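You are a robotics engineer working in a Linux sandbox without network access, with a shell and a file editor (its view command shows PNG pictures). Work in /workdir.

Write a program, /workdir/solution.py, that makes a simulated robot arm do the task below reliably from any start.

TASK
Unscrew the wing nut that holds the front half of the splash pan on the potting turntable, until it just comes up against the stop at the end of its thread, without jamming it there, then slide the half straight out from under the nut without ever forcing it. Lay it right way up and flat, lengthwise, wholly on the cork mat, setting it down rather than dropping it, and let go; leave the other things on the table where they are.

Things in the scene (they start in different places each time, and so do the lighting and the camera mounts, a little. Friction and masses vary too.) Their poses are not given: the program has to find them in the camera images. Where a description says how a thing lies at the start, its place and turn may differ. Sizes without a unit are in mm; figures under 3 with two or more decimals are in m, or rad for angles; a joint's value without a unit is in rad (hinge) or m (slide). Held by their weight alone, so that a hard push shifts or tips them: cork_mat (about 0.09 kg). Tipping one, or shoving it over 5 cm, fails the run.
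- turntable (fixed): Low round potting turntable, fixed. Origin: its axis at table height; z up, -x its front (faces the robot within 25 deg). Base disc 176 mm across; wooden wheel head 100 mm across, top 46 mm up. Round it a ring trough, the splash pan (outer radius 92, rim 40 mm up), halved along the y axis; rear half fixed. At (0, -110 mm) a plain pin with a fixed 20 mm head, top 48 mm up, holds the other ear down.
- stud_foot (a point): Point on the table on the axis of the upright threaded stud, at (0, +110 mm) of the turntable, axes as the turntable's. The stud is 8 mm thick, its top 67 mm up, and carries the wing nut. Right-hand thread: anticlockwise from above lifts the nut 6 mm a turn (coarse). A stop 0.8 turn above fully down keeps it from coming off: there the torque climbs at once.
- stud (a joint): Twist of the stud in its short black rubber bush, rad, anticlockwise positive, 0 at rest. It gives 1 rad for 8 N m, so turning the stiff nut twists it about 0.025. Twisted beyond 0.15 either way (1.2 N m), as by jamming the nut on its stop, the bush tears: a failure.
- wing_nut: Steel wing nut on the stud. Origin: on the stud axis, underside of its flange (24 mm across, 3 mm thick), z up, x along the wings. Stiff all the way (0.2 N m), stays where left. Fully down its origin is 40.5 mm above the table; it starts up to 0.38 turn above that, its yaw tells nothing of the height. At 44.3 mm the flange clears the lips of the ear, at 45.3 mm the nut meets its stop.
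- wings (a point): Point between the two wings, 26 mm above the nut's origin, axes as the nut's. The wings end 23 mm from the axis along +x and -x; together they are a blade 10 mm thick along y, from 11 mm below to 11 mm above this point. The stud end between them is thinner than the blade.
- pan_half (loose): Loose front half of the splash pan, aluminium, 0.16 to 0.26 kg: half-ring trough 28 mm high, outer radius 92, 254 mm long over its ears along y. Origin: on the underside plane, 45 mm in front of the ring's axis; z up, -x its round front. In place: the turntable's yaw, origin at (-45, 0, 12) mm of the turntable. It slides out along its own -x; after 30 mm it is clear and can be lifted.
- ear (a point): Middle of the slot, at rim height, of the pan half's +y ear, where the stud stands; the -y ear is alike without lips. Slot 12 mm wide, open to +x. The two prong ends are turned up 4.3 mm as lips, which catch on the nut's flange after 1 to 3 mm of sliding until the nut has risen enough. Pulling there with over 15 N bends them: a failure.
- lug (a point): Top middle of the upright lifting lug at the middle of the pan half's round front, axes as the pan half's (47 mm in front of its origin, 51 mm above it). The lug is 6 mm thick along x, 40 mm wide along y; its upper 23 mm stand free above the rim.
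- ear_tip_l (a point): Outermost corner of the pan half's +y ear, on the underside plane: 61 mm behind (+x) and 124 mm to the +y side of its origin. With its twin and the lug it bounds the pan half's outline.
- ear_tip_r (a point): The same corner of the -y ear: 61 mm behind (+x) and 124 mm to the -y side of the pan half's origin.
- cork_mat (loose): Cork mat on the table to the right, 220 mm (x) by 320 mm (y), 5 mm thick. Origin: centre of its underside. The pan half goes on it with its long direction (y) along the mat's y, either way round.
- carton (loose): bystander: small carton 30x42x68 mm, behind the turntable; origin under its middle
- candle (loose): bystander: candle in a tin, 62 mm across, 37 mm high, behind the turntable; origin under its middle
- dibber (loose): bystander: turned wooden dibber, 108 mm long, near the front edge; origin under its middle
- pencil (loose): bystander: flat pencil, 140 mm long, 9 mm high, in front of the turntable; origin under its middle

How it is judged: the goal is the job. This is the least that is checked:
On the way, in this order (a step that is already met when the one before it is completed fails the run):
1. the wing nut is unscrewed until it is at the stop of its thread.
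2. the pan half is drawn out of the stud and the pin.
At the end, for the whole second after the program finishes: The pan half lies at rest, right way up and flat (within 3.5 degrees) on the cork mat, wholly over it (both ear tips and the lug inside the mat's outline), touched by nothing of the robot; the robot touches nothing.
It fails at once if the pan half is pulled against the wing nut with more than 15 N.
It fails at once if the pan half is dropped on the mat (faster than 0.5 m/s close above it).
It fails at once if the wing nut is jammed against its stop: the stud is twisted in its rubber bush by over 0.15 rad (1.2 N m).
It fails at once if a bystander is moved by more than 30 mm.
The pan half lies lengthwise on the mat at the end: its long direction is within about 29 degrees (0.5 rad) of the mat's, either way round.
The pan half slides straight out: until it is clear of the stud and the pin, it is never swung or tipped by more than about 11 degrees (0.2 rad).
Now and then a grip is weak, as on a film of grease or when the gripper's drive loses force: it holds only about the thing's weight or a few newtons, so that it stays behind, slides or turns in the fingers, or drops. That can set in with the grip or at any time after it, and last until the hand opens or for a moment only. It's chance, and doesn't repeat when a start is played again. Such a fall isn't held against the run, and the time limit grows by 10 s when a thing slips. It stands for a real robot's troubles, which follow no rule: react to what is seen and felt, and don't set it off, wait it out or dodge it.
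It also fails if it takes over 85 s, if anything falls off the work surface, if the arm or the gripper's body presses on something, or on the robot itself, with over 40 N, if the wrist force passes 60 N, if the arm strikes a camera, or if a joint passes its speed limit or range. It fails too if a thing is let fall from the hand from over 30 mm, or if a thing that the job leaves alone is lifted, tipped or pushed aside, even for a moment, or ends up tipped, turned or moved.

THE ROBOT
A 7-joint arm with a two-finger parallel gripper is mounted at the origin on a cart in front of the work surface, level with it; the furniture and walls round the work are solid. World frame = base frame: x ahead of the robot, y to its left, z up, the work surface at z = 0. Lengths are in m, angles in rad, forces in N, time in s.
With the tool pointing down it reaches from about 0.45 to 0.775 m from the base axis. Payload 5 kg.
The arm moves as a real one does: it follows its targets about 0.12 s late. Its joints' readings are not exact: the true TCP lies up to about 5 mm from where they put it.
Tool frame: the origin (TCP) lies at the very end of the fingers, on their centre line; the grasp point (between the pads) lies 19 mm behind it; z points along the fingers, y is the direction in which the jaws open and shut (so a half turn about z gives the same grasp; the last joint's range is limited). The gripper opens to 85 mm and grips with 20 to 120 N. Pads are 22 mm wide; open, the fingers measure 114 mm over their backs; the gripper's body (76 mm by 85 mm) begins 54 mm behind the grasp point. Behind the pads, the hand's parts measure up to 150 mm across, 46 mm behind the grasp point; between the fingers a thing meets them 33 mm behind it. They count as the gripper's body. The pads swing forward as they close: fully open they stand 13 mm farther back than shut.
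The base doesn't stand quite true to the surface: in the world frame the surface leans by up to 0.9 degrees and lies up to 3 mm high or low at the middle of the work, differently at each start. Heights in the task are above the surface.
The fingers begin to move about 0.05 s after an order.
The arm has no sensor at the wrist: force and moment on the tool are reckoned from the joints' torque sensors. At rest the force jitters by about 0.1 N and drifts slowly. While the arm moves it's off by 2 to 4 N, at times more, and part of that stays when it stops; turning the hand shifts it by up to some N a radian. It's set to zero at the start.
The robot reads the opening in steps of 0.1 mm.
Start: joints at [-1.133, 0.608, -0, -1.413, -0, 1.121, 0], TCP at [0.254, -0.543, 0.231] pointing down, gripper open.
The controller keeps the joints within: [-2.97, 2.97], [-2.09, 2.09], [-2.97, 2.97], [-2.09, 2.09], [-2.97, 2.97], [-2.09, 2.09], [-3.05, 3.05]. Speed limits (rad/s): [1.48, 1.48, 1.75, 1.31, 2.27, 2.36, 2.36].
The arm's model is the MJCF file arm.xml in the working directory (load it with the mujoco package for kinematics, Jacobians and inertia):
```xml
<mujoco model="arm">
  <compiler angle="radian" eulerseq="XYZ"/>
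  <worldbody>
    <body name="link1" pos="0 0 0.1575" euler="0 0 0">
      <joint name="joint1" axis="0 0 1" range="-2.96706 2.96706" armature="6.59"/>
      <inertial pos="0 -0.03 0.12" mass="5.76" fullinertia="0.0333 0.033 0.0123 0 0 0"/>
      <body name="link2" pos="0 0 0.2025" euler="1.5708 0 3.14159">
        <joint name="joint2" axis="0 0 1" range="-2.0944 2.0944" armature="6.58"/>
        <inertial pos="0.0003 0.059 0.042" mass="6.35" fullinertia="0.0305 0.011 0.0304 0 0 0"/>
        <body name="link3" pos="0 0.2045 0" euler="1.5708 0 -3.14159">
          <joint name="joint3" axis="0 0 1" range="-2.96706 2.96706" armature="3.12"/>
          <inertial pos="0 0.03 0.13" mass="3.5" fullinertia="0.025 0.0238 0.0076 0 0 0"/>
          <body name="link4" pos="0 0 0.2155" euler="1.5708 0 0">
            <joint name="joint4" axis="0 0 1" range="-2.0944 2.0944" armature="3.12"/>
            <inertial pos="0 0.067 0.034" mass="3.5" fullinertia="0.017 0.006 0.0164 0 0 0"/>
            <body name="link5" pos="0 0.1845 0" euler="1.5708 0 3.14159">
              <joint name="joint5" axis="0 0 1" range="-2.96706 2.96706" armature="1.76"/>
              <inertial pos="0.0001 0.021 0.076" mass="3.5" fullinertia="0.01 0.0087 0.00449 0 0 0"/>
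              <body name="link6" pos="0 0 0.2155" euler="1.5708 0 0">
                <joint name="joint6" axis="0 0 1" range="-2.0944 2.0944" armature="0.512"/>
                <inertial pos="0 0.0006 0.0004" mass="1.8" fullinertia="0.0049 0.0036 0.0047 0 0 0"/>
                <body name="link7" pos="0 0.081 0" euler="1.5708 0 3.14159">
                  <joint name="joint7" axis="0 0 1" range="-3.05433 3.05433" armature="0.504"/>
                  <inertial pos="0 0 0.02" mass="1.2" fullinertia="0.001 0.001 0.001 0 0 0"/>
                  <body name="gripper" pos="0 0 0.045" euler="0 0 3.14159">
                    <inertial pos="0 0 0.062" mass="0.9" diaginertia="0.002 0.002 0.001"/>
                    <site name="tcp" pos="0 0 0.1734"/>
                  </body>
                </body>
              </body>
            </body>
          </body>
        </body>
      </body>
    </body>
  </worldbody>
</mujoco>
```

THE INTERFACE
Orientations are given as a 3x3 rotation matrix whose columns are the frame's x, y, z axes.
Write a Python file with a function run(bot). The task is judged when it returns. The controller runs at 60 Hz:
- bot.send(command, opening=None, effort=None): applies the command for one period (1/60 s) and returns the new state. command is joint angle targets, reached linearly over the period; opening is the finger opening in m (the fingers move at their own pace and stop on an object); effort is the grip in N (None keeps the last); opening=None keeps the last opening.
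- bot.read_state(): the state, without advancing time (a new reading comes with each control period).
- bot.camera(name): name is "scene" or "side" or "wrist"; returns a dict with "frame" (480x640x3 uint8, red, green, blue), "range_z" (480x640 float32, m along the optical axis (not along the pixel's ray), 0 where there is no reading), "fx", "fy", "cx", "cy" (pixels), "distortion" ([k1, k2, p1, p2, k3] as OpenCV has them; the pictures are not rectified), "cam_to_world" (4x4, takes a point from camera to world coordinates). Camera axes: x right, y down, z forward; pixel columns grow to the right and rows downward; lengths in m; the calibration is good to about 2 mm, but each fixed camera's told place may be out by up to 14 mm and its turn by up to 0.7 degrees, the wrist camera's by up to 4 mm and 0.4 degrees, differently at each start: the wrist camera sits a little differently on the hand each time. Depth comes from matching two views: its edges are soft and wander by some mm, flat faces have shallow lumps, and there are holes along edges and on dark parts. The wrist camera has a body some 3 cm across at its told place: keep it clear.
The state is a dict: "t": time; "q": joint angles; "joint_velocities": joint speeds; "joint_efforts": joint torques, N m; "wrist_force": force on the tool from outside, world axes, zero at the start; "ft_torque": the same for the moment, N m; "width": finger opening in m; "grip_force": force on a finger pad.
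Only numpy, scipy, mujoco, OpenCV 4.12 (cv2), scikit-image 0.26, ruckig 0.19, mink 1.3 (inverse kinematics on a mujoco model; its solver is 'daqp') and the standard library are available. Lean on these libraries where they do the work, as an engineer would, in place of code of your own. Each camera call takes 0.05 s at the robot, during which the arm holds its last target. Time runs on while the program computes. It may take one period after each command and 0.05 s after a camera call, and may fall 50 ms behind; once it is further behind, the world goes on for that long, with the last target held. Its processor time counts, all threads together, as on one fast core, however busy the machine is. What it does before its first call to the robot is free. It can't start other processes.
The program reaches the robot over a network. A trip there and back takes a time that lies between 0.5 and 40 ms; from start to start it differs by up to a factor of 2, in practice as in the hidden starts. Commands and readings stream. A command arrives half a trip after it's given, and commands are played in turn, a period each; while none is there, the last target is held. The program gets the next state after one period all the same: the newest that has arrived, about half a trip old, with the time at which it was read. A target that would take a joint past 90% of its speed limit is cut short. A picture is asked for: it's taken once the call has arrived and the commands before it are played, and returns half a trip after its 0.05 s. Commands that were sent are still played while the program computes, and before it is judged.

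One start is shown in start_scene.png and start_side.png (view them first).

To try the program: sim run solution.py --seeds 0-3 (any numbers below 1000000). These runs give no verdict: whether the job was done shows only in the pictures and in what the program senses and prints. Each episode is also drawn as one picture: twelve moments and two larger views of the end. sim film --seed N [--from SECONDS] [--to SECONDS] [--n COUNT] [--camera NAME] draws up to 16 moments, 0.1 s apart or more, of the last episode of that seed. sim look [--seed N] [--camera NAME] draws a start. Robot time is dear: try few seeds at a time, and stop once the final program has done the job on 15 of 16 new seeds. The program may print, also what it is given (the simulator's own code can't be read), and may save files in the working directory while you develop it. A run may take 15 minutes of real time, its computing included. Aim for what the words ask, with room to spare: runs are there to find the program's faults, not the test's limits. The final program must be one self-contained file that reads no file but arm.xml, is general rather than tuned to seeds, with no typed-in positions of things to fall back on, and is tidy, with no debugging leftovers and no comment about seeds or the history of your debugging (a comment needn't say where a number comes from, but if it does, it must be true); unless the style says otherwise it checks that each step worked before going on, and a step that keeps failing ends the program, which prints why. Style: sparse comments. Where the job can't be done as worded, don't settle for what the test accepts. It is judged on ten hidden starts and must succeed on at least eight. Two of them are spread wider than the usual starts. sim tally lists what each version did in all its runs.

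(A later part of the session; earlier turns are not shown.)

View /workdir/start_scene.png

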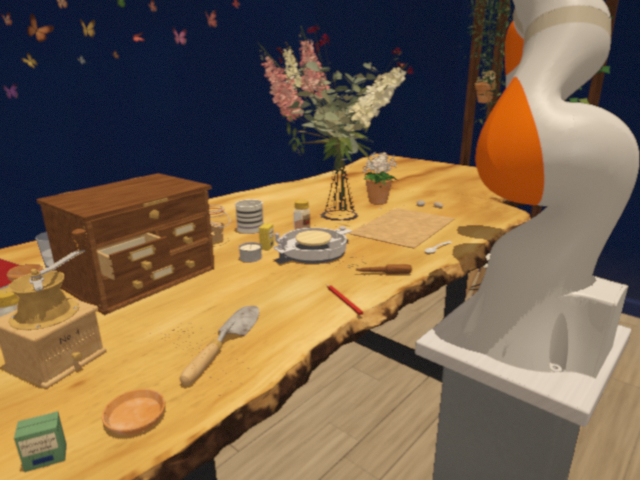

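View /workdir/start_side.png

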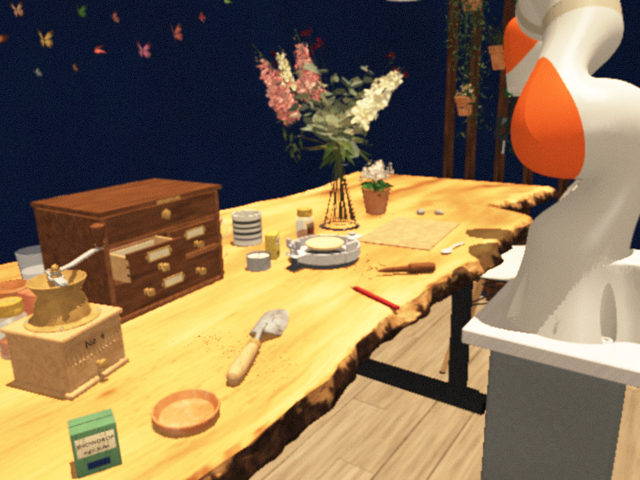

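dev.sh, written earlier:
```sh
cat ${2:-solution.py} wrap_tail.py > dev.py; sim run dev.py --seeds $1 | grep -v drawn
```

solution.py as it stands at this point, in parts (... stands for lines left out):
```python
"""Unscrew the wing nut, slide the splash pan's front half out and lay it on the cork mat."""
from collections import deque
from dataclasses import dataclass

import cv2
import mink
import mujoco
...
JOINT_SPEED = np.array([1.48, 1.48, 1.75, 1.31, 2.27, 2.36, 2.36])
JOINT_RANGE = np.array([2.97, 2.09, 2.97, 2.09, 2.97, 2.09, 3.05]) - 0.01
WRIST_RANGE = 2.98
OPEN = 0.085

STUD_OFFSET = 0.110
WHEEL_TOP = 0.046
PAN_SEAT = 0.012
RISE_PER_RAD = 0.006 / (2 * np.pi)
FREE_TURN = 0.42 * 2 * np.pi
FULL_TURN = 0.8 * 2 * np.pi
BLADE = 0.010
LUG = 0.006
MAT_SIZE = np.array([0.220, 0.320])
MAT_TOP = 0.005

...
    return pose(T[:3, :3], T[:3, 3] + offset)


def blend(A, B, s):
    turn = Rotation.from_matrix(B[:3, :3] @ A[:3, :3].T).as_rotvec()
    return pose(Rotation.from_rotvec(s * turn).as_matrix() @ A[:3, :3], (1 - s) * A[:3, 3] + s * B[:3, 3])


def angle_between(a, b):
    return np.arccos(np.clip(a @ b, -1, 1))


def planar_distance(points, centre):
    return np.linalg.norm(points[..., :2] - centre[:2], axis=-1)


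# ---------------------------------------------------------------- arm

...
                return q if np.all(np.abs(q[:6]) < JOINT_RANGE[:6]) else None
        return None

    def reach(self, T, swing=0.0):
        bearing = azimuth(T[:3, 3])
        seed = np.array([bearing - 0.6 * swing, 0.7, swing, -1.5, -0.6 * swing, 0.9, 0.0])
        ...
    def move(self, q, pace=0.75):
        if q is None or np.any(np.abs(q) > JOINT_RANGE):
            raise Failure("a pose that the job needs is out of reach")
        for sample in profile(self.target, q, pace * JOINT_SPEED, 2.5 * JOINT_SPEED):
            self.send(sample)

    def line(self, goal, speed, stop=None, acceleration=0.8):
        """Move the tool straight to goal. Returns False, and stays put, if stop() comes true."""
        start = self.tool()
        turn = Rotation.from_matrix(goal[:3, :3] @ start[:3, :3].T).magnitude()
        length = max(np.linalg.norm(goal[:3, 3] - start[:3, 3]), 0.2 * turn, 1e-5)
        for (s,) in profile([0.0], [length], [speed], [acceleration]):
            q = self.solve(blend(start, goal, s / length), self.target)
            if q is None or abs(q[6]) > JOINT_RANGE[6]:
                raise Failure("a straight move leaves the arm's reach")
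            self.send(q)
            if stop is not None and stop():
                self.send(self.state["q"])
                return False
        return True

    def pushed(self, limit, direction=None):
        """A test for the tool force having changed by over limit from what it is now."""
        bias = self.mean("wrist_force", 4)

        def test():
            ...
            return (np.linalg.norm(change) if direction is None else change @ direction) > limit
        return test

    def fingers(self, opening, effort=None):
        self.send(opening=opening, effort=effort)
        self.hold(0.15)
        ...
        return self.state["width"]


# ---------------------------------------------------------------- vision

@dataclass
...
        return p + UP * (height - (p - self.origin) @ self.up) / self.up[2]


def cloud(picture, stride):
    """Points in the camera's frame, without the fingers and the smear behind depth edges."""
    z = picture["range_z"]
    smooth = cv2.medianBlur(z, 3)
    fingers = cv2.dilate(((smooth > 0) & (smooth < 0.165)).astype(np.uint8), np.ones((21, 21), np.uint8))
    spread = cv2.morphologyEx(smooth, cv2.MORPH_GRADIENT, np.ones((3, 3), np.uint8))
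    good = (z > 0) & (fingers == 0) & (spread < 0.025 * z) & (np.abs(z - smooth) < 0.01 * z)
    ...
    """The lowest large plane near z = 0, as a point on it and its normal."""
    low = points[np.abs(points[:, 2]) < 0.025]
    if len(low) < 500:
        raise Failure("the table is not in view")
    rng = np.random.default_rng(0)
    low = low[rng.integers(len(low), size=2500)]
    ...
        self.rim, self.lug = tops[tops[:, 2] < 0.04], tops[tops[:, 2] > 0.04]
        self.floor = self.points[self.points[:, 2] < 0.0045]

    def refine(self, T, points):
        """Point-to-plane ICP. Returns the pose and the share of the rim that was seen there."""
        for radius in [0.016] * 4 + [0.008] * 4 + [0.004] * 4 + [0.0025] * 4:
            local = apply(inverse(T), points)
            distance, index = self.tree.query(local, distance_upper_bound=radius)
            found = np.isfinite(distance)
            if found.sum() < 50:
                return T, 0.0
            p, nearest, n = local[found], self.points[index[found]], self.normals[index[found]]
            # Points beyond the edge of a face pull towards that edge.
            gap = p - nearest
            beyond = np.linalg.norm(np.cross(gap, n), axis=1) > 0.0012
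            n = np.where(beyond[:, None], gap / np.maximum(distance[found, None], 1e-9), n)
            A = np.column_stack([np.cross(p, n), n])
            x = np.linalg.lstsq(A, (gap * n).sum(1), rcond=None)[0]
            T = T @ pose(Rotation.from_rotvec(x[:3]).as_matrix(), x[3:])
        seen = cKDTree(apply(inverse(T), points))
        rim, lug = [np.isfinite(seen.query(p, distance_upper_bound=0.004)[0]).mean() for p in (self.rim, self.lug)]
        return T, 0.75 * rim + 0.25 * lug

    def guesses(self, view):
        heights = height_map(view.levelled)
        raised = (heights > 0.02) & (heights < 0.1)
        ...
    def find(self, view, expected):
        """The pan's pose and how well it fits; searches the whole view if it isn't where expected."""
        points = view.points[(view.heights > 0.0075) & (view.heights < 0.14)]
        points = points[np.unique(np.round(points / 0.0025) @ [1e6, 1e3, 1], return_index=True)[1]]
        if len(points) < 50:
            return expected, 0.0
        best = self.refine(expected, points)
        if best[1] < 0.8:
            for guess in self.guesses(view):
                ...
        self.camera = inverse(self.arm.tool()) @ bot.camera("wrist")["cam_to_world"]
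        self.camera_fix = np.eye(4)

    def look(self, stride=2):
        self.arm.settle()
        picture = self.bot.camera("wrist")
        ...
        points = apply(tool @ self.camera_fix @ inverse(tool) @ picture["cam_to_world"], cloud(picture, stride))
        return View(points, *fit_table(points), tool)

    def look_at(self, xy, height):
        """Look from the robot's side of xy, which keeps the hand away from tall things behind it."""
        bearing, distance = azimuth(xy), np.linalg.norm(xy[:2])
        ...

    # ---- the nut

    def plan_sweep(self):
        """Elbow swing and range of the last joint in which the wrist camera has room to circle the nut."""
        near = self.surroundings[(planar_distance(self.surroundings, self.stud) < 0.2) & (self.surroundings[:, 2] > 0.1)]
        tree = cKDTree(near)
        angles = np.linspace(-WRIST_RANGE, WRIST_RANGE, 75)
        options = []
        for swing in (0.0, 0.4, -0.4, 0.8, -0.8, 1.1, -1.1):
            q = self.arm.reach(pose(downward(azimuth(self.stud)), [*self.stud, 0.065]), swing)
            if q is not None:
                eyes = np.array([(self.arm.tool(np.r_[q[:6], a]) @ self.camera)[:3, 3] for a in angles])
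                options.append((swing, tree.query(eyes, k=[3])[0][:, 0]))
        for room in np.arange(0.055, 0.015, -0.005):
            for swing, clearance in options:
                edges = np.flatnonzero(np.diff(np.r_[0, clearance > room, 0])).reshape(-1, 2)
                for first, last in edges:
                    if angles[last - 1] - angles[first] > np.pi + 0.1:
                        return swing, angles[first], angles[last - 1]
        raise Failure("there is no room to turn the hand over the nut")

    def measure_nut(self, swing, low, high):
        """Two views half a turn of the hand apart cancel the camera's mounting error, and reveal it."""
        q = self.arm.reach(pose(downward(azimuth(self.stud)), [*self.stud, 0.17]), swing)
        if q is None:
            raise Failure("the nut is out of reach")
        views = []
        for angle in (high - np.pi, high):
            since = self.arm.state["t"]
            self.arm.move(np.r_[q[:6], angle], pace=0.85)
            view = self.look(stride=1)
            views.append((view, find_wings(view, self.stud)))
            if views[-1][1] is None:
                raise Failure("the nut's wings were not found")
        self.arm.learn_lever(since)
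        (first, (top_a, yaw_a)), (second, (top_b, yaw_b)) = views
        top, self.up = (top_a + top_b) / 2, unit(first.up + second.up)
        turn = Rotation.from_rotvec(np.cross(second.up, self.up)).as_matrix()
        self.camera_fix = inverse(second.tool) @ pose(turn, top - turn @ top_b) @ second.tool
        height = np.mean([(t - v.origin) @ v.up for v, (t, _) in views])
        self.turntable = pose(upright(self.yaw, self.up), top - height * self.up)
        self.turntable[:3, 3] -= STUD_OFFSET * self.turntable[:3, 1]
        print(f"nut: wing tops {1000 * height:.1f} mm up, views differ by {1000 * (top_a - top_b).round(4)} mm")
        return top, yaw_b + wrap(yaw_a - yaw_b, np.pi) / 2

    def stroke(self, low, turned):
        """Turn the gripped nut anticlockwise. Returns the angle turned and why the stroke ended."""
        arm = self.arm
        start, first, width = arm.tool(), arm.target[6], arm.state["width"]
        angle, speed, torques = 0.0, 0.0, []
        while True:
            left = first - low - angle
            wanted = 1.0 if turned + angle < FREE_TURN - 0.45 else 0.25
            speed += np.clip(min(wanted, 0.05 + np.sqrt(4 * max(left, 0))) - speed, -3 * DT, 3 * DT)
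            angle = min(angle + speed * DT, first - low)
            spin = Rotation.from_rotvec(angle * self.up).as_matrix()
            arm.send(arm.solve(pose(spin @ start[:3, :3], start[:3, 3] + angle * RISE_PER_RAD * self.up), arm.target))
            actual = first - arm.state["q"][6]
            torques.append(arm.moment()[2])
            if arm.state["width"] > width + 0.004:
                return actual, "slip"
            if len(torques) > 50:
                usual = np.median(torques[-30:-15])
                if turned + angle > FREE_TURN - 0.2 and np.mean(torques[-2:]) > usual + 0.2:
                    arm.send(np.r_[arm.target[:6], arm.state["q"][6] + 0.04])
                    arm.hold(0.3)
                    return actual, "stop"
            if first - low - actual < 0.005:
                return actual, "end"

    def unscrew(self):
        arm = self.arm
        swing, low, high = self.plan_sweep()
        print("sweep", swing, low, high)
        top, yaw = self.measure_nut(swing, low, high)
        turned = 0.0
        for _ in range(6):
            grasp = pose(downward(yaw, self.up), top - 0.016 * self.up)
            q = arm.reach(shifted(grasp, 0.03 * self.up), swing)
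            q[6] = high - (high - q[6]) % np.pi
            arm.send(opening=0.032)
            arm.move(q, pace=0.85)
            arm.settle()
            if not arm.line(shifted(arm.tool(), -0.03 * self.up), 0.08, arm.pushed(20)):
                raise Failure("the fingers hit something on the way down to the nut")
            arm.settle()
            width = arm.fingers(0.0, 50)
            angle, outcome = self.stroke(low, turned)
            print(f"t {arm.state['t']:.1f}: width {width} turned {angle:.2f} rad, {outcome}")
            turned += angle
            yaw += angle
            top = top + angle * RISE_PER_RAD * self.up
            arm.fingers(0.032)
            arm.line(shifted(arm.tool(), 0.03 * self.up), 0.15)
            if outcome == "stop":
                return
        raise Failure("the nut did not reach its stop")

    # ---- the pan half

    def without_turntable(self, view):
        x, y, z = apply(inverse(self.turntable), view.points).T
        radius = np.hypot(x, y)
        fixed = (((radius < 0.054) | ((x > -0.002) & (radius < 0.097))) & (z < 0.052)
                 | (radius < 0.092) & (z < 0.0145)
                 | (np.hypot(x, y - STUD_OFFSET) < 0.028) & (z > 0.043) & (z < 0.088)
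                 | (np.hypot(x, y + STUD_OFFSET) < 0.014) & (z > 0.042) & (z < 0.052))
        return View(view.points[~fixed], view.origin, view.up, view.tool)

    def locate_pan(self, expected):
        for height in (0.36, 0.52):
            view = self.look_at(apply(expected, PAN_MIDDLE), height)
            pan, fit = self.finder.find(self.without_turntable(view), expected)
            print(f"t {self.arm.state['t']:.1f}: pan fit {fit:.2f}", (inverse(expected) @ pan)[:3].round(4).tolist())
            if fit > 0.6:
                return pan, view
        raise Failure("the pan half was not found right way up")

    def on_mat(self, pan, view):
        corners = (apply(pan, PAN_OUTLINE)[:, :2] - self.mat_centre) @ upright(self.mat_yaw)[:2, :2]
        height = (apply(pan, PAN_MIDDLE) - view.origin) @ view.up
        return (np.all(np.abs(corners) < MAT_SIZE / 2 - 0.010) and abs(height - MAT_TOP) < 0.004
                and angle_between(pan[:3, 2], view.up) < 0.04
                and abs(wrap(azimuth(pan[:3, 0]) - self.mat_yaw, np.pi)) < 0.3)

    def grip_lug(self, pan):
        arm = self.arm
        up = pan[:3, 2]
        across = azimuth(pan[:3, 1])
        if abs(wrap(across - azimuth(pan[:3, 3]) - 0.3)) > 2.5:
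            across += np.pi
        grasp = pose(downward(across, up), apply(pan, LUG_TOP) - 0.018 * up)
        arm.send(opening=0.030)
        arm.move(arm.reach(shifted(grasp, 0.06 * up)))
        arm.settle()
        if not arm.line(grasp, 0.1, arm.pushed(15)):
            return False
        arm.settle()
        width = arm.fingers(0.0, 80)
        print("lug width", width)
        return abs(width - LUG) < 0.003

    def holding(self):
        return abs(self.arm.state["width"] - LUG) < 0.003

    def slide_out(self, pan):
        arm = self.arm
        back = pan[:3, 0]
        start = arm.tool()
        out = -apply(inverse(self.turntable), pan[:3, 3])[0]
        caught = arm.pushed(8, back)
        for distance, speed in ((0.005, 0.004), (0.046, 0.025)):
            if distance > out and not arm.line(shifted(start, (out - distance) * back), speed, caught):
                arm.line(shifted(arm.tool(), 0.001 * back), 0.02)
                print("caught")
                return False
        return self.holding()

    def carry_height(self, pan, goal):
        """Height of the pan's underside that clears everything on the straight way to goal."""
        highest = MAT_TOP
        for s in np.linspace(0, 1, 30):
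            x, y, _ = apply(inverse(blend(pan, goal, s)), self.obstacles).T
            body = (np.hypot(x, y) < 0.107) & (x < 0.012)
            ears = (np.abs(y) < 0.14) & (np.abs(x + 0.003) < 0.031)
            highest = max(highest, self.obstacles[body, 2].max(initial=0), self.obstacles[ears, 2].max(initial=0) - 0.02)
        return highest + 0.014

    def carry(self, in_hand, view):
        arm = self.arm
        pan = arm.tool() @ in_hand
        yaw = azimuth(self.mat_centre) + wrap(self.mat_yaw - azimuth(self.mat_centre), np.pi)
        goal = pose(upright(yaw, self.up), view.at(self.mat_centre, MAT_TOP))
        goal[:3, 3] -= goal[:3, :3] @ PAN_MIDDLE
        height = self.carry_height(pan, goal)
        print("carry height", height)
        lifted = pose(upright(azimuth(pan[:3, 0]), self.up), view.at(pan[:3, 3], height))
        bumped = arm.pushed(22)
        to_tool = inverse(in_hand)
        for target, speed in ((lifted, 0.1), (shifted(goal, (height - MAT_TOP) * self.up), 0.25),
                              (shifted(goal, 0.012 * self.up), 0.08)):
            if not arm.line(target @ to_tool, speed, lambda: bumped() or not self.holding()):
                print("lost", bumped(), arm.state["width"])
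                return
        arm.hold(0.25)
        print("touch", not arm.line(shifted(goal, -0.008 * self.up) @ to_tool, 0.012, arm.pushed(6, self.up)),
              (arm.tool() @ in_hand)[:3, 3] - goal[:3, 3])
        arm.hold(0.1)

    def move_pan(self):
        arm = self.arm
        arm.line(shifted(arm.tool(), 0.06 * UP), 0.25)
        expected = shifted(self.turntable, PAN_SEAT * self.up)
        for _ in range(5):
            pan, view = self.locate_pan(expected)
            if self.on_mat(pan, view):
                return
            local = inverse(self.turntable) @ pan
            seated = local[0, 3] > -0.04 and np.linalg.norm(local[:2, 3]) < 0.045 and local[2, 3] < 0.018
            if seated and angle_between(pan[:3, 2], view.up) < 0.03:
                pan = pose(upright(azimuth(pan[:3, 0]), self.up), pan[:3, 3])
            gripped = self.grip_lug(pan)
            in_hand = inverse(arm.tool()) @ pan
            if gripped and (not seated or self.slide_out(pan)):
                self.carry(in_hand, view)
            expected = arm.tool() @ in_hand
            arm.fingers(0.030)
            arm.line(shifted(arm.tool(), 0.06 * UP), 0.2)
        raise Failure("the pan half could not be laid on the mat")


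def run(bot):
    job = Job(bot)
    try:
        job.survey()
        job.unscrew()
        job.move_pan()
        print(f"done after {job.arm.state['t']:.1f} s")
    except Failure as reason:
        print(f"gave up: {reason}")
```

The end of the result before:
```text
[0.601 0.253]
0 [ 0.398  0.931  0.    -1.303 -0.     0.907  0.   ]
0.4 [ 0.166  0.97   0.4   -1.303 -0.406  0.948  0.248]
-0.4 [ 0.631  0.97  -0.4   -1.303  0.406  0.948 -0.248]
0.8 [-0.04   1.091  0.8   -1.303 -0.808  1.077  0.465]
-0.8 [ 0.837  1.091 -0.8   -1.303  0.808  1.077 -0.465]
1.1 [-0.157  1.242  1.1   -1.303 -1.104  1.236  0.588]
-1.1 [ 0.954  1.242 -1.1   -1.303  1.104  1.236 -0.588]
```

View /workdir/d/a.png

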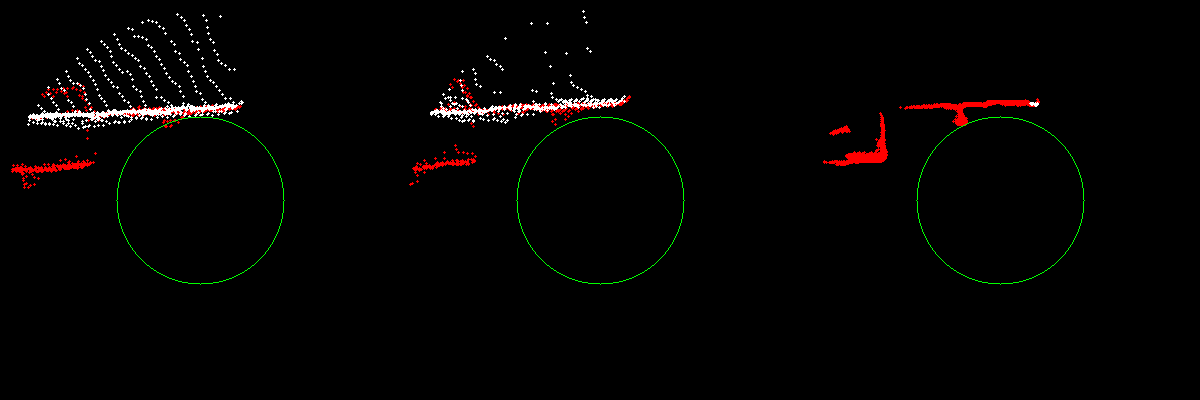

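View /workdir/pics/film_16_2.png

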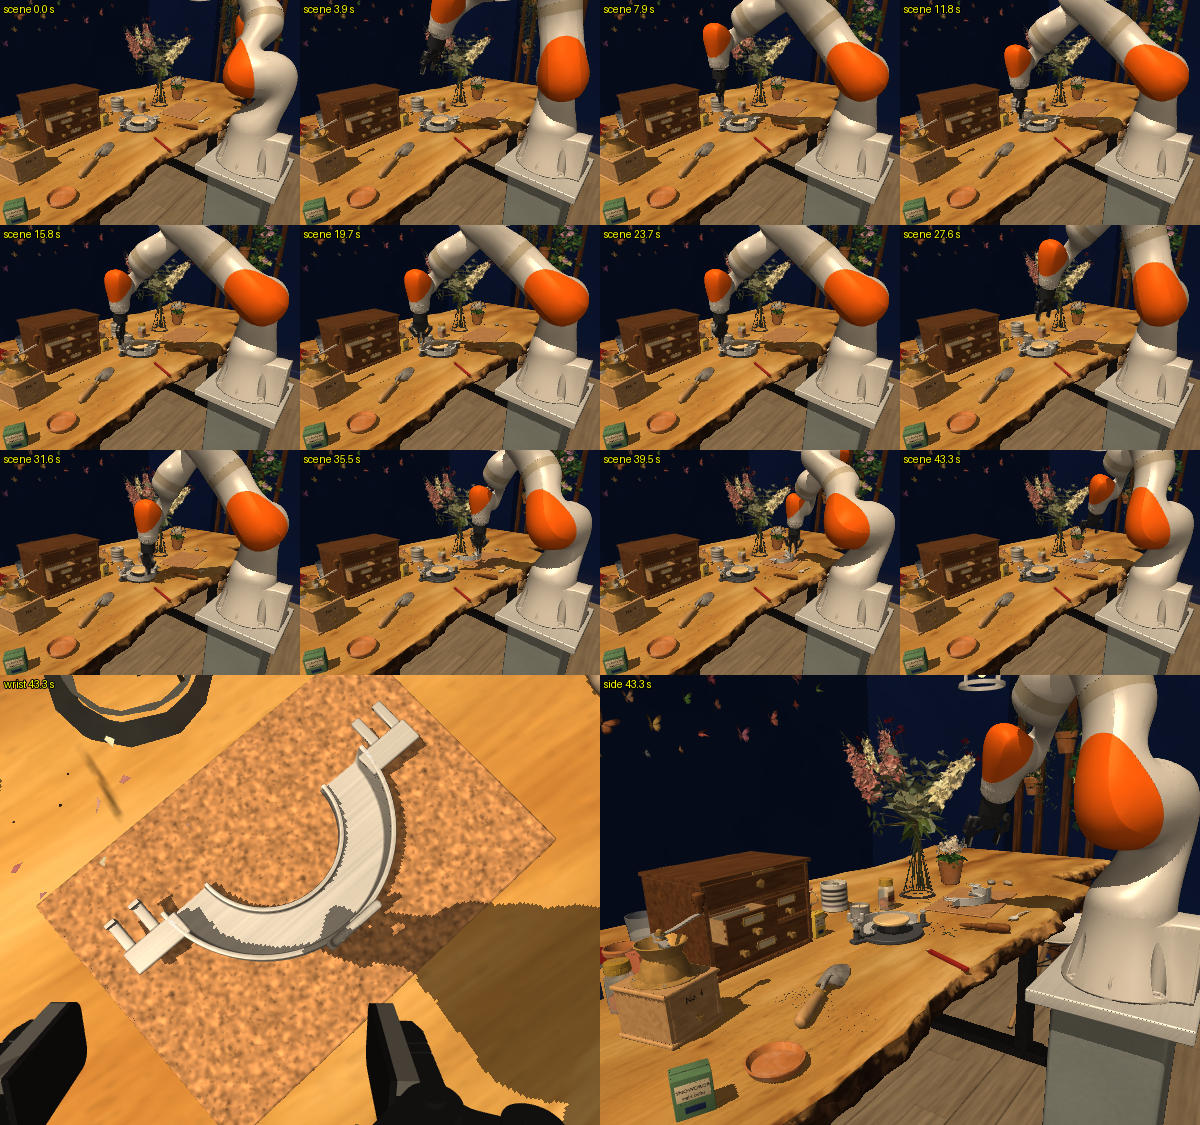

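```bash
cd /workdir; python - <<'E'
s=open('solution.py').read()
def rep(a,b):
    global s
    assert s.count(a)==1,(s.count(a),a)
    s=s.replace(a,b)
def between(a,b,new):
    global s
    i=s.index(a);j=s.index(b,i) if b else len(s)
    s=s[:i]+new+s[j:]
rep("OPEN = 0.085\n","OPEN = 0.085\nAJAR = 0.032\nGRIP = 50\nLIGHT_GRIP = 25\n")
rep("BLADE = 0.010\nLUG = 0.006\n","NUT_TORQUE = 0.2\n")
between("def blend(","def angle_between",'''def blend(A, B, s):
    turn = Rotation.from_matrix(B[:3, :3] @ A[:3, :3].T).as_rotvec()
    return pose(Rotation.from_rotvec(s * turn).as_matrix() @ A[:3, :3], (1 - s) * A[:3, 3] + s * B[:3, 3])


def orbit(A, B, s):
    """Like blend, but on an arc round the robot's base, which stays within reach."""
    T = blend(A, B, s)
    T[:2, 3] = unit(T[:2, 3]) * ((1 - s) * np.linalg.norm(A[:2, 3]) + s * np.linalg.norm(B[:2, 3]))
    return T


''')
between("    def reach(","    def send(",'''    def reach(self, T, swing=0.0, flipped=False):
        bearing = azimuth(T[:3, 3])
        seed = np.array([bearing - 0.6 * swing, 0.7, swing, -1.5, -swing, 0.9, wrap(bearing - azimuth(T[:3, 0]))])
        q = self.solve(T, seed)
        if q is None:
            return None
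        if flipped:
            q[4:] = wrap(q[4] + np.pi), -q[5], q[6] + np.pi
        q[6] = wrap(q[6])
        return q if abs(q[4]) < JOINT_RANGE[4] - 0.1 else None

''')
rep('''        for sample in profile(self.target, q, pace * JOINT_SPEED, 2.5 * JOINT_SPEED):
            self.send(sample)
''','''        waypoints = [q]
        if q[5] * self.target[5] < 0:
            # Flipping the wrist swings the hand outwards, so it is done high up.
            raised = [max(azimuth(self.tool(p)[:3, 3]) for p in (self.target, q)), 0.25, 0.0, -1.55]
            waypoints = [np.r_[raised, self.target[4:]], np.r_[raised, q[4:]], q]
        for waypoint in waypoints:
            for sample in profile(self.target, waypoint, pace * JOINT_SPEED, 2.5 * JOINT_SPEED):
                self.send(sample)
''')
rep("def line(self, goal, speed, stop=None, acceleration=0.8):","def line(self, goal, speed, stop=None, path=blend):")
rep("[speed], [acceleration]):\n            q = self.solve(blend(","[speed], [0.8]):\n            q = self.solve(path(")
rep('''self.send(self.state["q"])
                return False
        return True
''','''self.send(self.state["q"])
                return False
        return True

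    def rise(self, distance, up=UP):
        self.line(shifted(self.tool(), distance * up), 0.2)
''')
between("    def fingers(","# ---------------------------------------------------------------- vision",'''    def close(self):
        self.send(opening=0.016, effort=GRIP)
        self.hold(0.12)
        for opening in np.linspace(0.016, 0.0, 20):
            self.send(opening=opening)
        self.hold(0.25)
        return self.state["width"]

    def release(self):
        self.send(opening=AJAR)
        for _ in range(60):
            self.send()
            if self.state["width"] > AJAR - 0.003:
                return

    def weak(self):
        return self.state["grip_force"] < 0.6 * GRIP

    def empty(self):
        return self.state["width"] < 0.0015


''')
rep("def cloud(picture, stride):","def cloud(picture, stride, nearest=0.165):")
rep("(smooth < 0.165)","(smooth < nearest)")
rep('''"""Points in the camera's frame, without the fingers and the smear behind depth edges."""''','''"""Points in the camera's frame, without very near things (the fingers) and the smear at depth edges."""''')
rep("raise Failure(\"the table is not in view\")","raise Failure(\"no flat surface is in view\")")
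between("    def refine(","    def guesses",'''    def refine(self, T, points):
        """ICP. Returns the pose and the share of the rim and lug that was seen there."""
        points = points[np.unique(np.round(points / 0.0025) @ [1e6, 1e3, 1], return_index=True)[1]]
        for radius in [0.016] * 4 + [0.008] * 4 + [0.004] * 4 + [0.0025] * 4:
            local = apply(inverse(T), points)
            distance, index = self.tree.query(local, distance_upper_bound=radius)
            found = np.isfinite(distance)
            if found.sum() < 50:
                return T, 0.0
            p, n = local[found], self.normals[index[found]]
            gap = p - self.points[index[found]]
            # Points beyond the edge of a face pull towards that edge, the others along its normal.
            beyond = np.linalg.norm(np.cross(gap, n), axis=1) > 0.0012
            n = np.where(beyond[:, None], gap / np.maximum(distance[found, None], 1e-9), n)
            x = np.linalg.lstsq(np.column_stack([np.cross(p, n), n]), (gap * n).sum(1), rcond=None)[0]
            T = T @ pose(Rotation.from_rotvec(x[:3]).as_matrix(), x[3:])
        seen = cKDTree(apply(inverse(T), points))
        rim, lug = [np.isfinite(seen.query(p, distance_upper_bound=0.004)[0]).mean() for p in (self.rim, self.lug)]
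        return T, 0.75 * rim + 0.25 * lug

''')
between("        points = points[np.unique(np.round(points / 0.0025) @ [1e6, 1e3, 1], return_index=True)[1]]\n        if len(points) < 50","        best = self.refine(expected","")
between("    def look(self","    def look_at",'''    def scan(self, stride=2, nearest=0.165):
        self.arm.settle()
        picture = self.bot.camera("wrist")
        tool = self.arm.tool(self.arm.state["q"])
        to_world = tool @ self.camera_fix @ inverse(tool) @ picture["cam_to_world"]
        return apply(to_world, cloud(picture, stride, nearest)), tool

    def look(self, stride=2):
        points, tool = self.scan(stride)
        return View(points, *fit_table(points), tool)

''')
between("    def plan_sweep","    # ---- the pan half",'''    def plan_sweep(self):
        """An arm posture, and a range of its last joint, in which the wrist camera has room to circle the nut."""
        near = (planar_distance(self.surroundings, self.stud) < 0.2) & (self.surroundings[:, 2] > 0.1)
        tree = cKDTree(self.surroundings[near])
        angles = np.linspace(-WRIST_RANGE, WRIST_RANGE, 75)
        options = []
        for posture in [(0.0, False), (0.4, False), (-0.4, False), (0.4, True), (-0.4, True)]:
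            q = self.arm.reach(pose(downward(azimuth(self.stud)), [*self.stud, 0.065]), *posture)
            if q is not None:
                eyes = np.array([(self.arm.tool(np.r_[q[:6], a]) @ self.camera)[:3, 3] for a in angles])
                options.append((posture, tree.query(eyes, k=[3])[0][:, 0]))
        for room in (0.045, 0.035, 0.025):
            for posture, clearance in options:
                runs = np.flatnonzero(np.diff(np.r_[0, clearance > room, 0])).reshape(-1, 2)
                for first, last in runs:
                    if angles[last - 1] - angles[first] > np.pi + 0.3:
                        return posture, angles[first], angles[last - 1]
        raise Failure("there is no room to turn the hand over the nut")

    def measure_nut(self, posture, high):
        """Two views half a turn of the hand apart cancel the camera's mounting error, and reveal it."""
        arm = self.arm
        q = arm.reach(pose(downward(azimuth(self.stud)), [*self.stud, 0.19]), *posture)
        if q is None:
            raise Failure("the nut is out of reach")
        arm.send(opening=AJAR)
        arm.move(np.r_[q[:6], high - np.pi], pace=0.85)
        first, since = self.look(stride=1), arm.state["t"]
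        arm.move(np.r_[q[:6], high], pace=0.85)
        second = self.look(stride=1)
        arm.learn_lever(since)
        wings = [find_wings(view, self.stud) for view in (first, second)]
        if None in wings:
            raise Failure("the nut's wings were not found")
        (top_a, yaw_a), (top_b, yaw_b) = wings
        top, self.up = (top_a + top_b) / 2, unit(first.up + second.up)
        turn = Rotation.from_rotvec(np.cross(second.up, self.up)).as_matrix()
        self.camera_fix = inverse(second.tool) @ pose(turn, top - turn @ top_b) @ second.tool
        height = (top_b - second.origin) @ second.up
        self.turntable = pose(upright(self.yaw, self.up), top - height * self.up)
        self.turntable[:3, 3] -= STUD_OFFSET * self.turntable[:3, 1]
        print(f"nut: wing tops {1000 * height:.1f} mm up, views differ by {1000 * (top_a - top_b).round(4)} mm", wrap(yaw_a - yaw_b, np.pi))  #DBG
        return top, yaw_b + wrap(yaw_a - yaw_b, np.pi) / 2

    def stroke(self, low, turned):
        """Grip the nut and turn it anticlockwise. Returns the angle turned and why the stroke ended."""
        arm = self.arm
        arm.hold(0.1)
        unloaded = arm.mean("ft_torque", 5)
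        width = arm.close()
        if not 0.005 < width < 0.012:
            return 0.0, "missed"
        zero = arm.moment()[2] + (arm.mean("ft_torque", 5) - unloaded) @ self.up
        start, first = arm.tool(), arm.target[6]
        room, goal, speed = first - low, 0.0, 0.0
        angles, torques = [], []
        while True:
            wanted = 1.0 if turned + goal < FREE_TURN - 0.45 else 0.25
            speed += np.clip(min(wanted, 0.05 + np.sqrt(4 * (room - goal))) - speed, -3 * DT, 3 * DT)
            goal = min(goal + speed * DT, room)
            spin = Rotation.from_rotvec(goal * self.up).as_matrix()
            arm.send(arm.solve(pose(spin @ start[:3, :3], start[:3, 3] + goal * RISE_PER_RAD * self.up), arm.target))
            angle = first - arm.state["q"][6]
            angles.append(angle)
            torques.append(arm.moment()[2] - zero)
            # Side forces make the level drift, so compare with the torque a little earlier in the turn.
            usual = np.interp(angle - 0.09, angles, torques) if angle > 0.2 else NUT_TORQUE
            if arm.weak() or arm.state["width"] > width + 0.002:
                outcome, back = "slipped", 0.12
            elif np.mean(torques[-2:]) > usual + 0.25:
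                outcome, back = "stop", 0.05
            elif angle > room - 0.005:
                outcome, back = "end", 0.02
            else:
                continue
            angle = max(angle - back, 0.0)
            arm.send(np.r_[arm.target[:6], first - angle])
            for _ in range(18):  #DBG
                arm.send(); torques.append(arm.moment()[2] - zero)  #DBG
            print(f"t {arm.state['t']:.1f}: width {width:.4f} turned {angle:.2f} {outcome} T0 {torques[0]:.2f} usual {usual:.2f} peak {max(torques[-25:]):.2f}")  #DBG
            arm.settle()
            return angle, outcome

    def unscrew(self):
        arm = self.arm
        posture, low, high = self.plan_sweep()
        print("sweep", self.stud, posture, low, high)  #DBG
        top, yaw = self.measure_nut(posture, high)
        turned, in_place = 0.0, False
        for _ in range(10):
            if not in_place:
                q = arm.reach(pose(downward(yaw, self.up), top + 0.014 * self.up), *posture)
                q[6] = high - (high - q[6]) % np.pi
                arm.move(q, pace=0.85)
                arm.settle()
                if not arm.line(shifted(arm.tool(), -0.03 * self.up), 0.08, arm.pushed(15)):
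                    raise Failure("the fingers hit something on the way down to the nut")
                arm.settle()
            angle, outcome = self.stroke(low, turned)
            arm.release()
            turned += angle
            yaw += angle
            top = top + angle * RISE_PER_RAD * self.up
            if turned > FULL_TURN + 0.6:
                break
            # The stop counts only when a fresh grip meets it straight away.
            if outcome == "stop" and angle < 0.12 and turned > FREE_TURN - 0.4:
                arm.rise(0.1, self.up)
                return
            in_place = arm.target[6] - low > 0.25
            if not in_place:
                arm.rise(0.03, self.up)
        raise Failure("the nut did not come to its stop")

''')
between("    def on_mat","def run(",'''    def on_mat(self, pan, view):
        height = (apply(pan, PAN_MIDDLE) - view.origin) @ view.up
        return (self.over_mat(apply(pan, PAN_OUTLINE)).all() and abs(height - MAT_TOP) < 0.004
                and angle_between(pan[:3, 2], view.up) < 0.04
                and abs(wrap(azimuth(pan[:3, 0]) - self.mat_yaw, np.pi)) < 0.3)

    def over_mat(self, points):
        local = (points[:, :2] - self.mat_centre) @ upright(self.mat_yaw)[:2, :2]
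        return np.all(np.abs(local) < MAT_SIZE / 2 - 0.012, axis=1)

    def place_on(self, surface):
        """The pan's pose in the middle of the mat, lug towards the robot; surface is the mat's top."""
        bearing = azimuth(self.mat_centre)
        axes = upright(bearing + wrap(self.mat_yaw - bearing, np.pi), surface.up)
        return pose(axes, surface.at(self.mat_centre, 0.0) - axes @ PAN_MIDDLE)

    def plan_grip(self, pan, travel, goal):
        """A tool pose on the lug from which the rest is in reach, and the pan's pose in the hand."""
        lug = apply(pan, LUG_TOP)
        for up, lean, side in product((pan[:3, 2], self.up), (0.0, 0.25, -0.25, 0.5, -0.5), (1, -1)):
            axes = upright(azimuth(pan[:3, 0]), up)
            hand = downward(side * np.pi / 2) @ Rotation.from_rotvec([0, lean, 0]).as_matrix()
            grasp = pose(hand, LUG_TOP - (0.018 - 0.008 * abs(lean)) * UP)
            tool = pose(axes, lug - axes @ LUG_TOP) @ grasp
            drawn = shifted(tool, -travel * axes[:, 0])
            joints = [self.arm.reach(T) for T in (tool, drawn, shifted(drawn, 0.06 * up), goal @ grasp)]
            if all(q is not None and abs(q[6]) < 2.9 and q[3] > -2.07 for q in joints) \\
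                    and abs(joints[0][6] - joints[-1][6]) < 2.3:
                return tool, inverse(grasp)
        raise Failure("the lug is out of reach")

    def grip_lug(self, tool):
        arm = self.arm
        arm.send(opening=AJAR)
        arm.move(arm.reach(shifted(tool, 0.06 * self.up)))
        arm.line(shifted(tool, -0.025 * tool[:3, 2]), 0.15)
        arm.settle()
        if not arm.line(tool, 0.04, arm.pushed(12)):
            return False
        arm.settle()
        width = arm.close()
        print("lug width", width, arm.state["grip_force"])  #DBG
        return 0.002 < width < 0.012 and not arm.weak()

    def slide_out(self, pan, travel):
        """Draw the pan out, creeping while the lips could catch on the flange."""
        arm = self.arm
        back = upright(azimuth(pan[:3, 0]), self.up)[:, 0]
        start, caught = arm.tool(), arm.pushed(7, back)
        for distance, speed in ((min(0.005, travel), 0.003), (travel, 0.02)):
            if not arm.line(shifted(start, -distance * back), speed, lambda: caught() or arm.weak()):
                print("the pan half caught" if caught() else "the grip gave way while sliding")
                return False
        return True

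    def carry_height(self, start, end, in_hand):
        """Height of the pan's underside that clears everything on the way between two tool poses."""
        highest = MAT_TOP
        for s in np.linspace(0, 1, 30):
            pan = orbit(start, end, s) @ in_hand
            x, y, _ = apply(inverse(pose(upright(azimuth(pan[:3, 0])), pan[:3, 3])), self.obstacles).T
            body = (np.hypot(x, y) < 0.107) & (x < 0.012)
            ears = (np.abs(y) < 0.14) & (np.abs(x + 0.003) < 0.031)
            highest = max(highest, self.obstacles[body, 2].max(initial=0), self.obstacles[ears, 2].max(initial=0) - 0.02)
        return highest + 0.018

    def carry(self, in_hand, goal, view):
        """Bring the pan to just above the mat. False if it was lost or had to be put down."""
        arm = self.arm
        to_tool = inverse(in_hand)
        start = arm.tool()
        pan = start @ in_hand
        height = self.carry_height(start, goal @ to_tool, in_hand)
        print("carry height", height)  #DBG
        lifted = pose(upright(azimuth(pan[:3, 0]), self.up), view.at(pan[:3, 3], height)) @ to_tool
        lifted[:3, 3] = start[:3, 3] + max((lifted[:3, 3] - start[:3, 3]) @ self.up, 0.02) * self.up
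        bumped = arm.pushed(20)
        if not arm.line(lifted, 0.1, lambda: bumped() or arm.weak()):
            print("the lift went wrong")
            self.lower(start, 0.03)
            return False
        for target, speed in ((height - MAT_TOP, 0.25), (0.025, 0.08)):
            if not arm.line(shifted(goal, target * self.up) @ to_tool, speed, lambda: bumped() or arm.empty(), orbit):
                print("the pan half was lost" if arm.empty() else "the pan half bumped into something")
                self.lower(shifted(arm.tool(), -(arm.tool() @ in_hand - goal)[2, 3] * UP), 0.015)
                return False
        return True

    def lower(self, tool, speed):
        """Lower whatever is in the hand towards tool until it rests on something."""
        arm = self.arm
        if not arm.empty():
            arm.send(effort=LIGHT_GRIP)
            arm.hold(0.25)
            touched = arm.pushed(4.5, self.up)
            arm.line(tool, speed, lambda: touched() or arm.empty())
            arm.settle()

    def set_down(self, in_hand, goal):
        """Check how the pan sits in the hand and how far down the mat is, then lay it there."""
        arm = self.arm
        arm.send(effort=LIGHT_GRIP)
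        arm.hold(0.15)
        points, tool = self.scan(nearest=0.0)
        points = points[self.over_mat(points) & (apply(inverse(tool), points)[:, 2] > -0.002)]
        mat = View(points, *fit_table(points), tool)
        pan, fit = self.finder.refine(tool @ in_hand, points[mat.heights > 0.004])
        print("in hand", round(fit, 2), (inverse(tool @ in_hand) @ pan)[:3].round(4).tolist(), (self.place_on(mat) - goal)[:3, 2:].round(4).tolist())  #DBG
        if fit < 0.15 or angle_between(pan[:3, 2], mat.up) > 0.4:
            self.lower(shifted(goal, -0.004 * self.up) @ inverse(in_hand), 0.006)
            return
        rest = self.place_on(mat) @ inverse(pan) @ tool
        arm.hold(0.1)
        bumped = arm.pushed(8, self.up)
        if arm.line(shifted(rest, 0.003 * self.up), 0.03, lambda: bumped() or arm.empty()):
            self.lower(shifted(rest, -0.005 * self.up), 0.003)
        print("touch", arm.tool()[:3, 3] - rest[:3, 3])  #DBG

    def move_pan(self):
        arm = self.arm
        pan, view = self.locate_pan(shifted(self.turntable, PAN_SEAT * self.up))
        wings = find_wings(view, self.stud)
        print("wings after", wings and (wings[0] - view.origin) @ view.up, wings and apply(inverse(self.turntable), wings[0]))  #DBG
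        for _ in range(5):
            x, y, z = apply(inverse(self.turntable), pan[:3, 3])
            travel = SLIDE + x if x > 0.008 - SLIDE and abs(y) < 0.012 and z < 0.022 else 0.0
            if angle_between(pan[:3, 2], view.up) < 0.025:
                pan = pose(upright(azimuth(pan[:3, 0]), self.up), pan[:3, 3])
            goal = shifted(self.place_on(view), MAT_TOP * self.up)
            tool, in_hand = self.plan_grip(pan, travel, goal)
            if self.grip_lug(tool) and (not travel or self.slide_out(pan, travel)) and self.carry(in_hand, goal, view):
                self.set_down(in_hand, goal)
            expected = arm.tool() @ in_hand
            arm.release()
            arm.rise(0.06)
            pan, view = self.locate_pan(expected)
            if self.on_mat(pan, view):
                return
        raise Failure("the pan half could not be laid on the mat")


''')
rep("PAN_SEAT = 0.012\n","PAN_SEAT = 0.012\nSLIDE = 0.046\n")
rep("from dataclasses import dataclass\n","from dataclasses import dataclass\nfrom itertools import product\n")
rep(".std(0))\n",".std(0))  #DBG\n")
rep(".round(4).tolist())\n            if fit",".round(4).tolist())  #DBG\n            if fit")
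open('solution.py','w').write(s)
E
bash dev.sh 0;bash dev.sh 5; bash dev.sh 7
```

```text
seed 0: ran (51.35 s, 0.33 s of it while the program computed)
  peaks (forces smoothed over 0.04 s; joint_speed as a share of its limit): {'wrist_N': 8.04, 'joint_speed': 0.85}
  printed:
    sweep [0.601 0.253] (0.4, True) -1.932972972972973 2.335675675675675
    lever [ 0.01290567 -0.04629143  0.169438  ] [0.01120756 0.01295774 0.00542026]
    nut: wing tops 79.9 mm up, views differ by [-1.4  2.6 -0.1] mm -0.015135113358793362
    t 16.9: width 0.0077 turned 2.37 end T0 0.08 usual 0.28 peak 0.29
    t 24.8: width 0.0077 turned 0.61 stop T0 0.12 usual 0.26 peak 0.63
    t 26.7: width 0.0077 turned 0.01 stop T0 0.17 usual 0.20 peak 0.56
    t 31.9: pan fit 0.90 [[0.9999, -0.0142, -0.0072, 0.0007], [0.0142, 0.9999, -0.005, 0.0003], [0.0073, 0.0049, 1.0, -0.0002]]
    wings after None None
    lug width 0.004658 49.29507851600647
    carry height 0.07812130856513977
    in hand 0.2 [[1.0, -0.0004, 0.0046, -0.0005], [0.0004, 1.0, -0.0052, -0.0004], [-0.0046, 0.0052, 1.0, -0.0009]] [[0.0029, 0.0], [0.0075, 0.0], [0.0001, 0.0017]]
    touch [-9.11863896e-05  6.61712448e-05 -5.99283411e-04]
    t 49.8: pan fit 0.95 [[0.9999, 0.0124, -0.0005, -0.0004], [-0.0124, 0.9999, -0.009, 0.0032], [0.0003, 0.009, 1.0, -0.001]]
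    done after 49.8 s
    d/r1797813.pkl
1 run
seed 5: ran (49.56 s, 0.21 s of it while the program computed)
  peaks (forces smoothed over 0.04 s; joint_speed as a share of its limit): {'wrist_N': 9.72, 'joint_speed': 0.85}
  printed:
    sweep [0.554 0.298] (0.0, False) -2.98 2.98
    lever [-0.11911595 -0.16632768  0.30623902] [0.02257582 0.02545331 0.01443106]
    nut: wing tops 79.1 mm up, views differ by [ 7.8  1.8 -0.2] mm -0.010502912833946887
    t 18.2: width 0.0082 turned 3.36 end T0 0.14 usual -1.25 peak -1.22
    t 27.3: width 0.0082 turned 0.70 stop T0 0.02 usual -0.08 peak 0.30
    t 28.8: width 0.0082 turned 0.00 stop T0 0.59 usual 0.20 peak 0.61
    t 31.1: pan fit 0.93 [[1.0, 0.0052, -0.0032, -0.0009], [-0.0052, 1.0, -0.0031, -0.001], [0.0032, 0.0031, 1.0, -0.0001]]
    wings after 0.08284215532801256 [-0.00050474  0.10703781  0.08312392]
    lug width 0.004795 49.572765827178955
    carry height 0.07705049622058868
    in hand 0.19 [[0.9999, 0.0121, 0.0084, -0.0003], [-0.0121, 0.9999, -0.0031, -0.0025], [-0.0084, 0.003, 1.0, -0.0008]] [[0.0014, 0.0], [0.0078, 0.0001], [0.0001, 0.0016]]
    touch [-5.35663029e-05  1.01396688e-06 -4.51875719e-04]
    t 48.0: pan fit 0.99 [[0.9999, 0.008, 0.0061, -0.0002], [-0.008, 0.9999, -0.007, 0.0007], [-0.0062, 0.0069, 1.0, -0.0009]]
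    done after 48.0 s
    d/r1803673.pkl
1 run
seed 7: ran (61.78 s, 0.33 s of it while the program computed)
  peaks (forces smoothed over 0.04 s; joint_speed as a share of its limit): {'wrist_N': 9.09, 'joint_speed': 0.85}
  printed:
    sweep [0.665 0.149] (0.0, False) -0.6443243243243244 2.98
    lever [ 0.05008526 -0.04474132  0.11258349] [0.01033642 0.00981427 0.00717384]
    nut: wing tops 78.5 mm up, views differ by [ 0.7  1.5 -0.1] mm 0.014047093087411255
    t 13.4: width 0.0074 turned 1.10 end T0 0.05 usual 0.28 peak 0.28
    t 27.8: width 0.0077 turned 3.14 end T0 0.09 usual 0.73 peak 0.74
    t 34.9: width 0.0077 turned 0.17 stop T0 0.05 usual 0.16 peak 0.54
    t 36.8: width 0.0077 turned 0.00 stop T0 0.19 usual 0.20 peak 0.57
    t 40.0: pan fit 0.91 [[0.9999, 0.0117, -0.0031, -0.0025], [-0.0117, 0.9999, -0.0017, -0.0004], [0.0031, 0.0018, 1.0, -0.0004]]
    wings after 0.08250637792254065 [-0.00295763  0.10773265  0.082547  ]
    lug width 0.004658 49.268261790275574
    carry height 0.21448946404457092
    in hand 0.2 [[0.9999, 0.0077, 0.0066, -0.0006], [-0.0077, 1.0, -0.0009, -0.0018], [-0.0066, 0.0008, 1.0, -0.0008]] [[0.0023, 0.0001], [0.0057, 0.0001], [0.0001, 0.0007]]
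    touch [-1.46404570e-05 -2.98939075e-05 -4.77429500e-04]
    t 60.3: pan fit 0.94 [[0.9999, -0.0102, 0.0026, -0.0002], [0.0102, 0.9999, -0.0033, 0.0013], [-0.0026, 0.0034, 1.0, -0.0007]]
    done after 60.3 s
    d/r1809784.pkl
1 run
```

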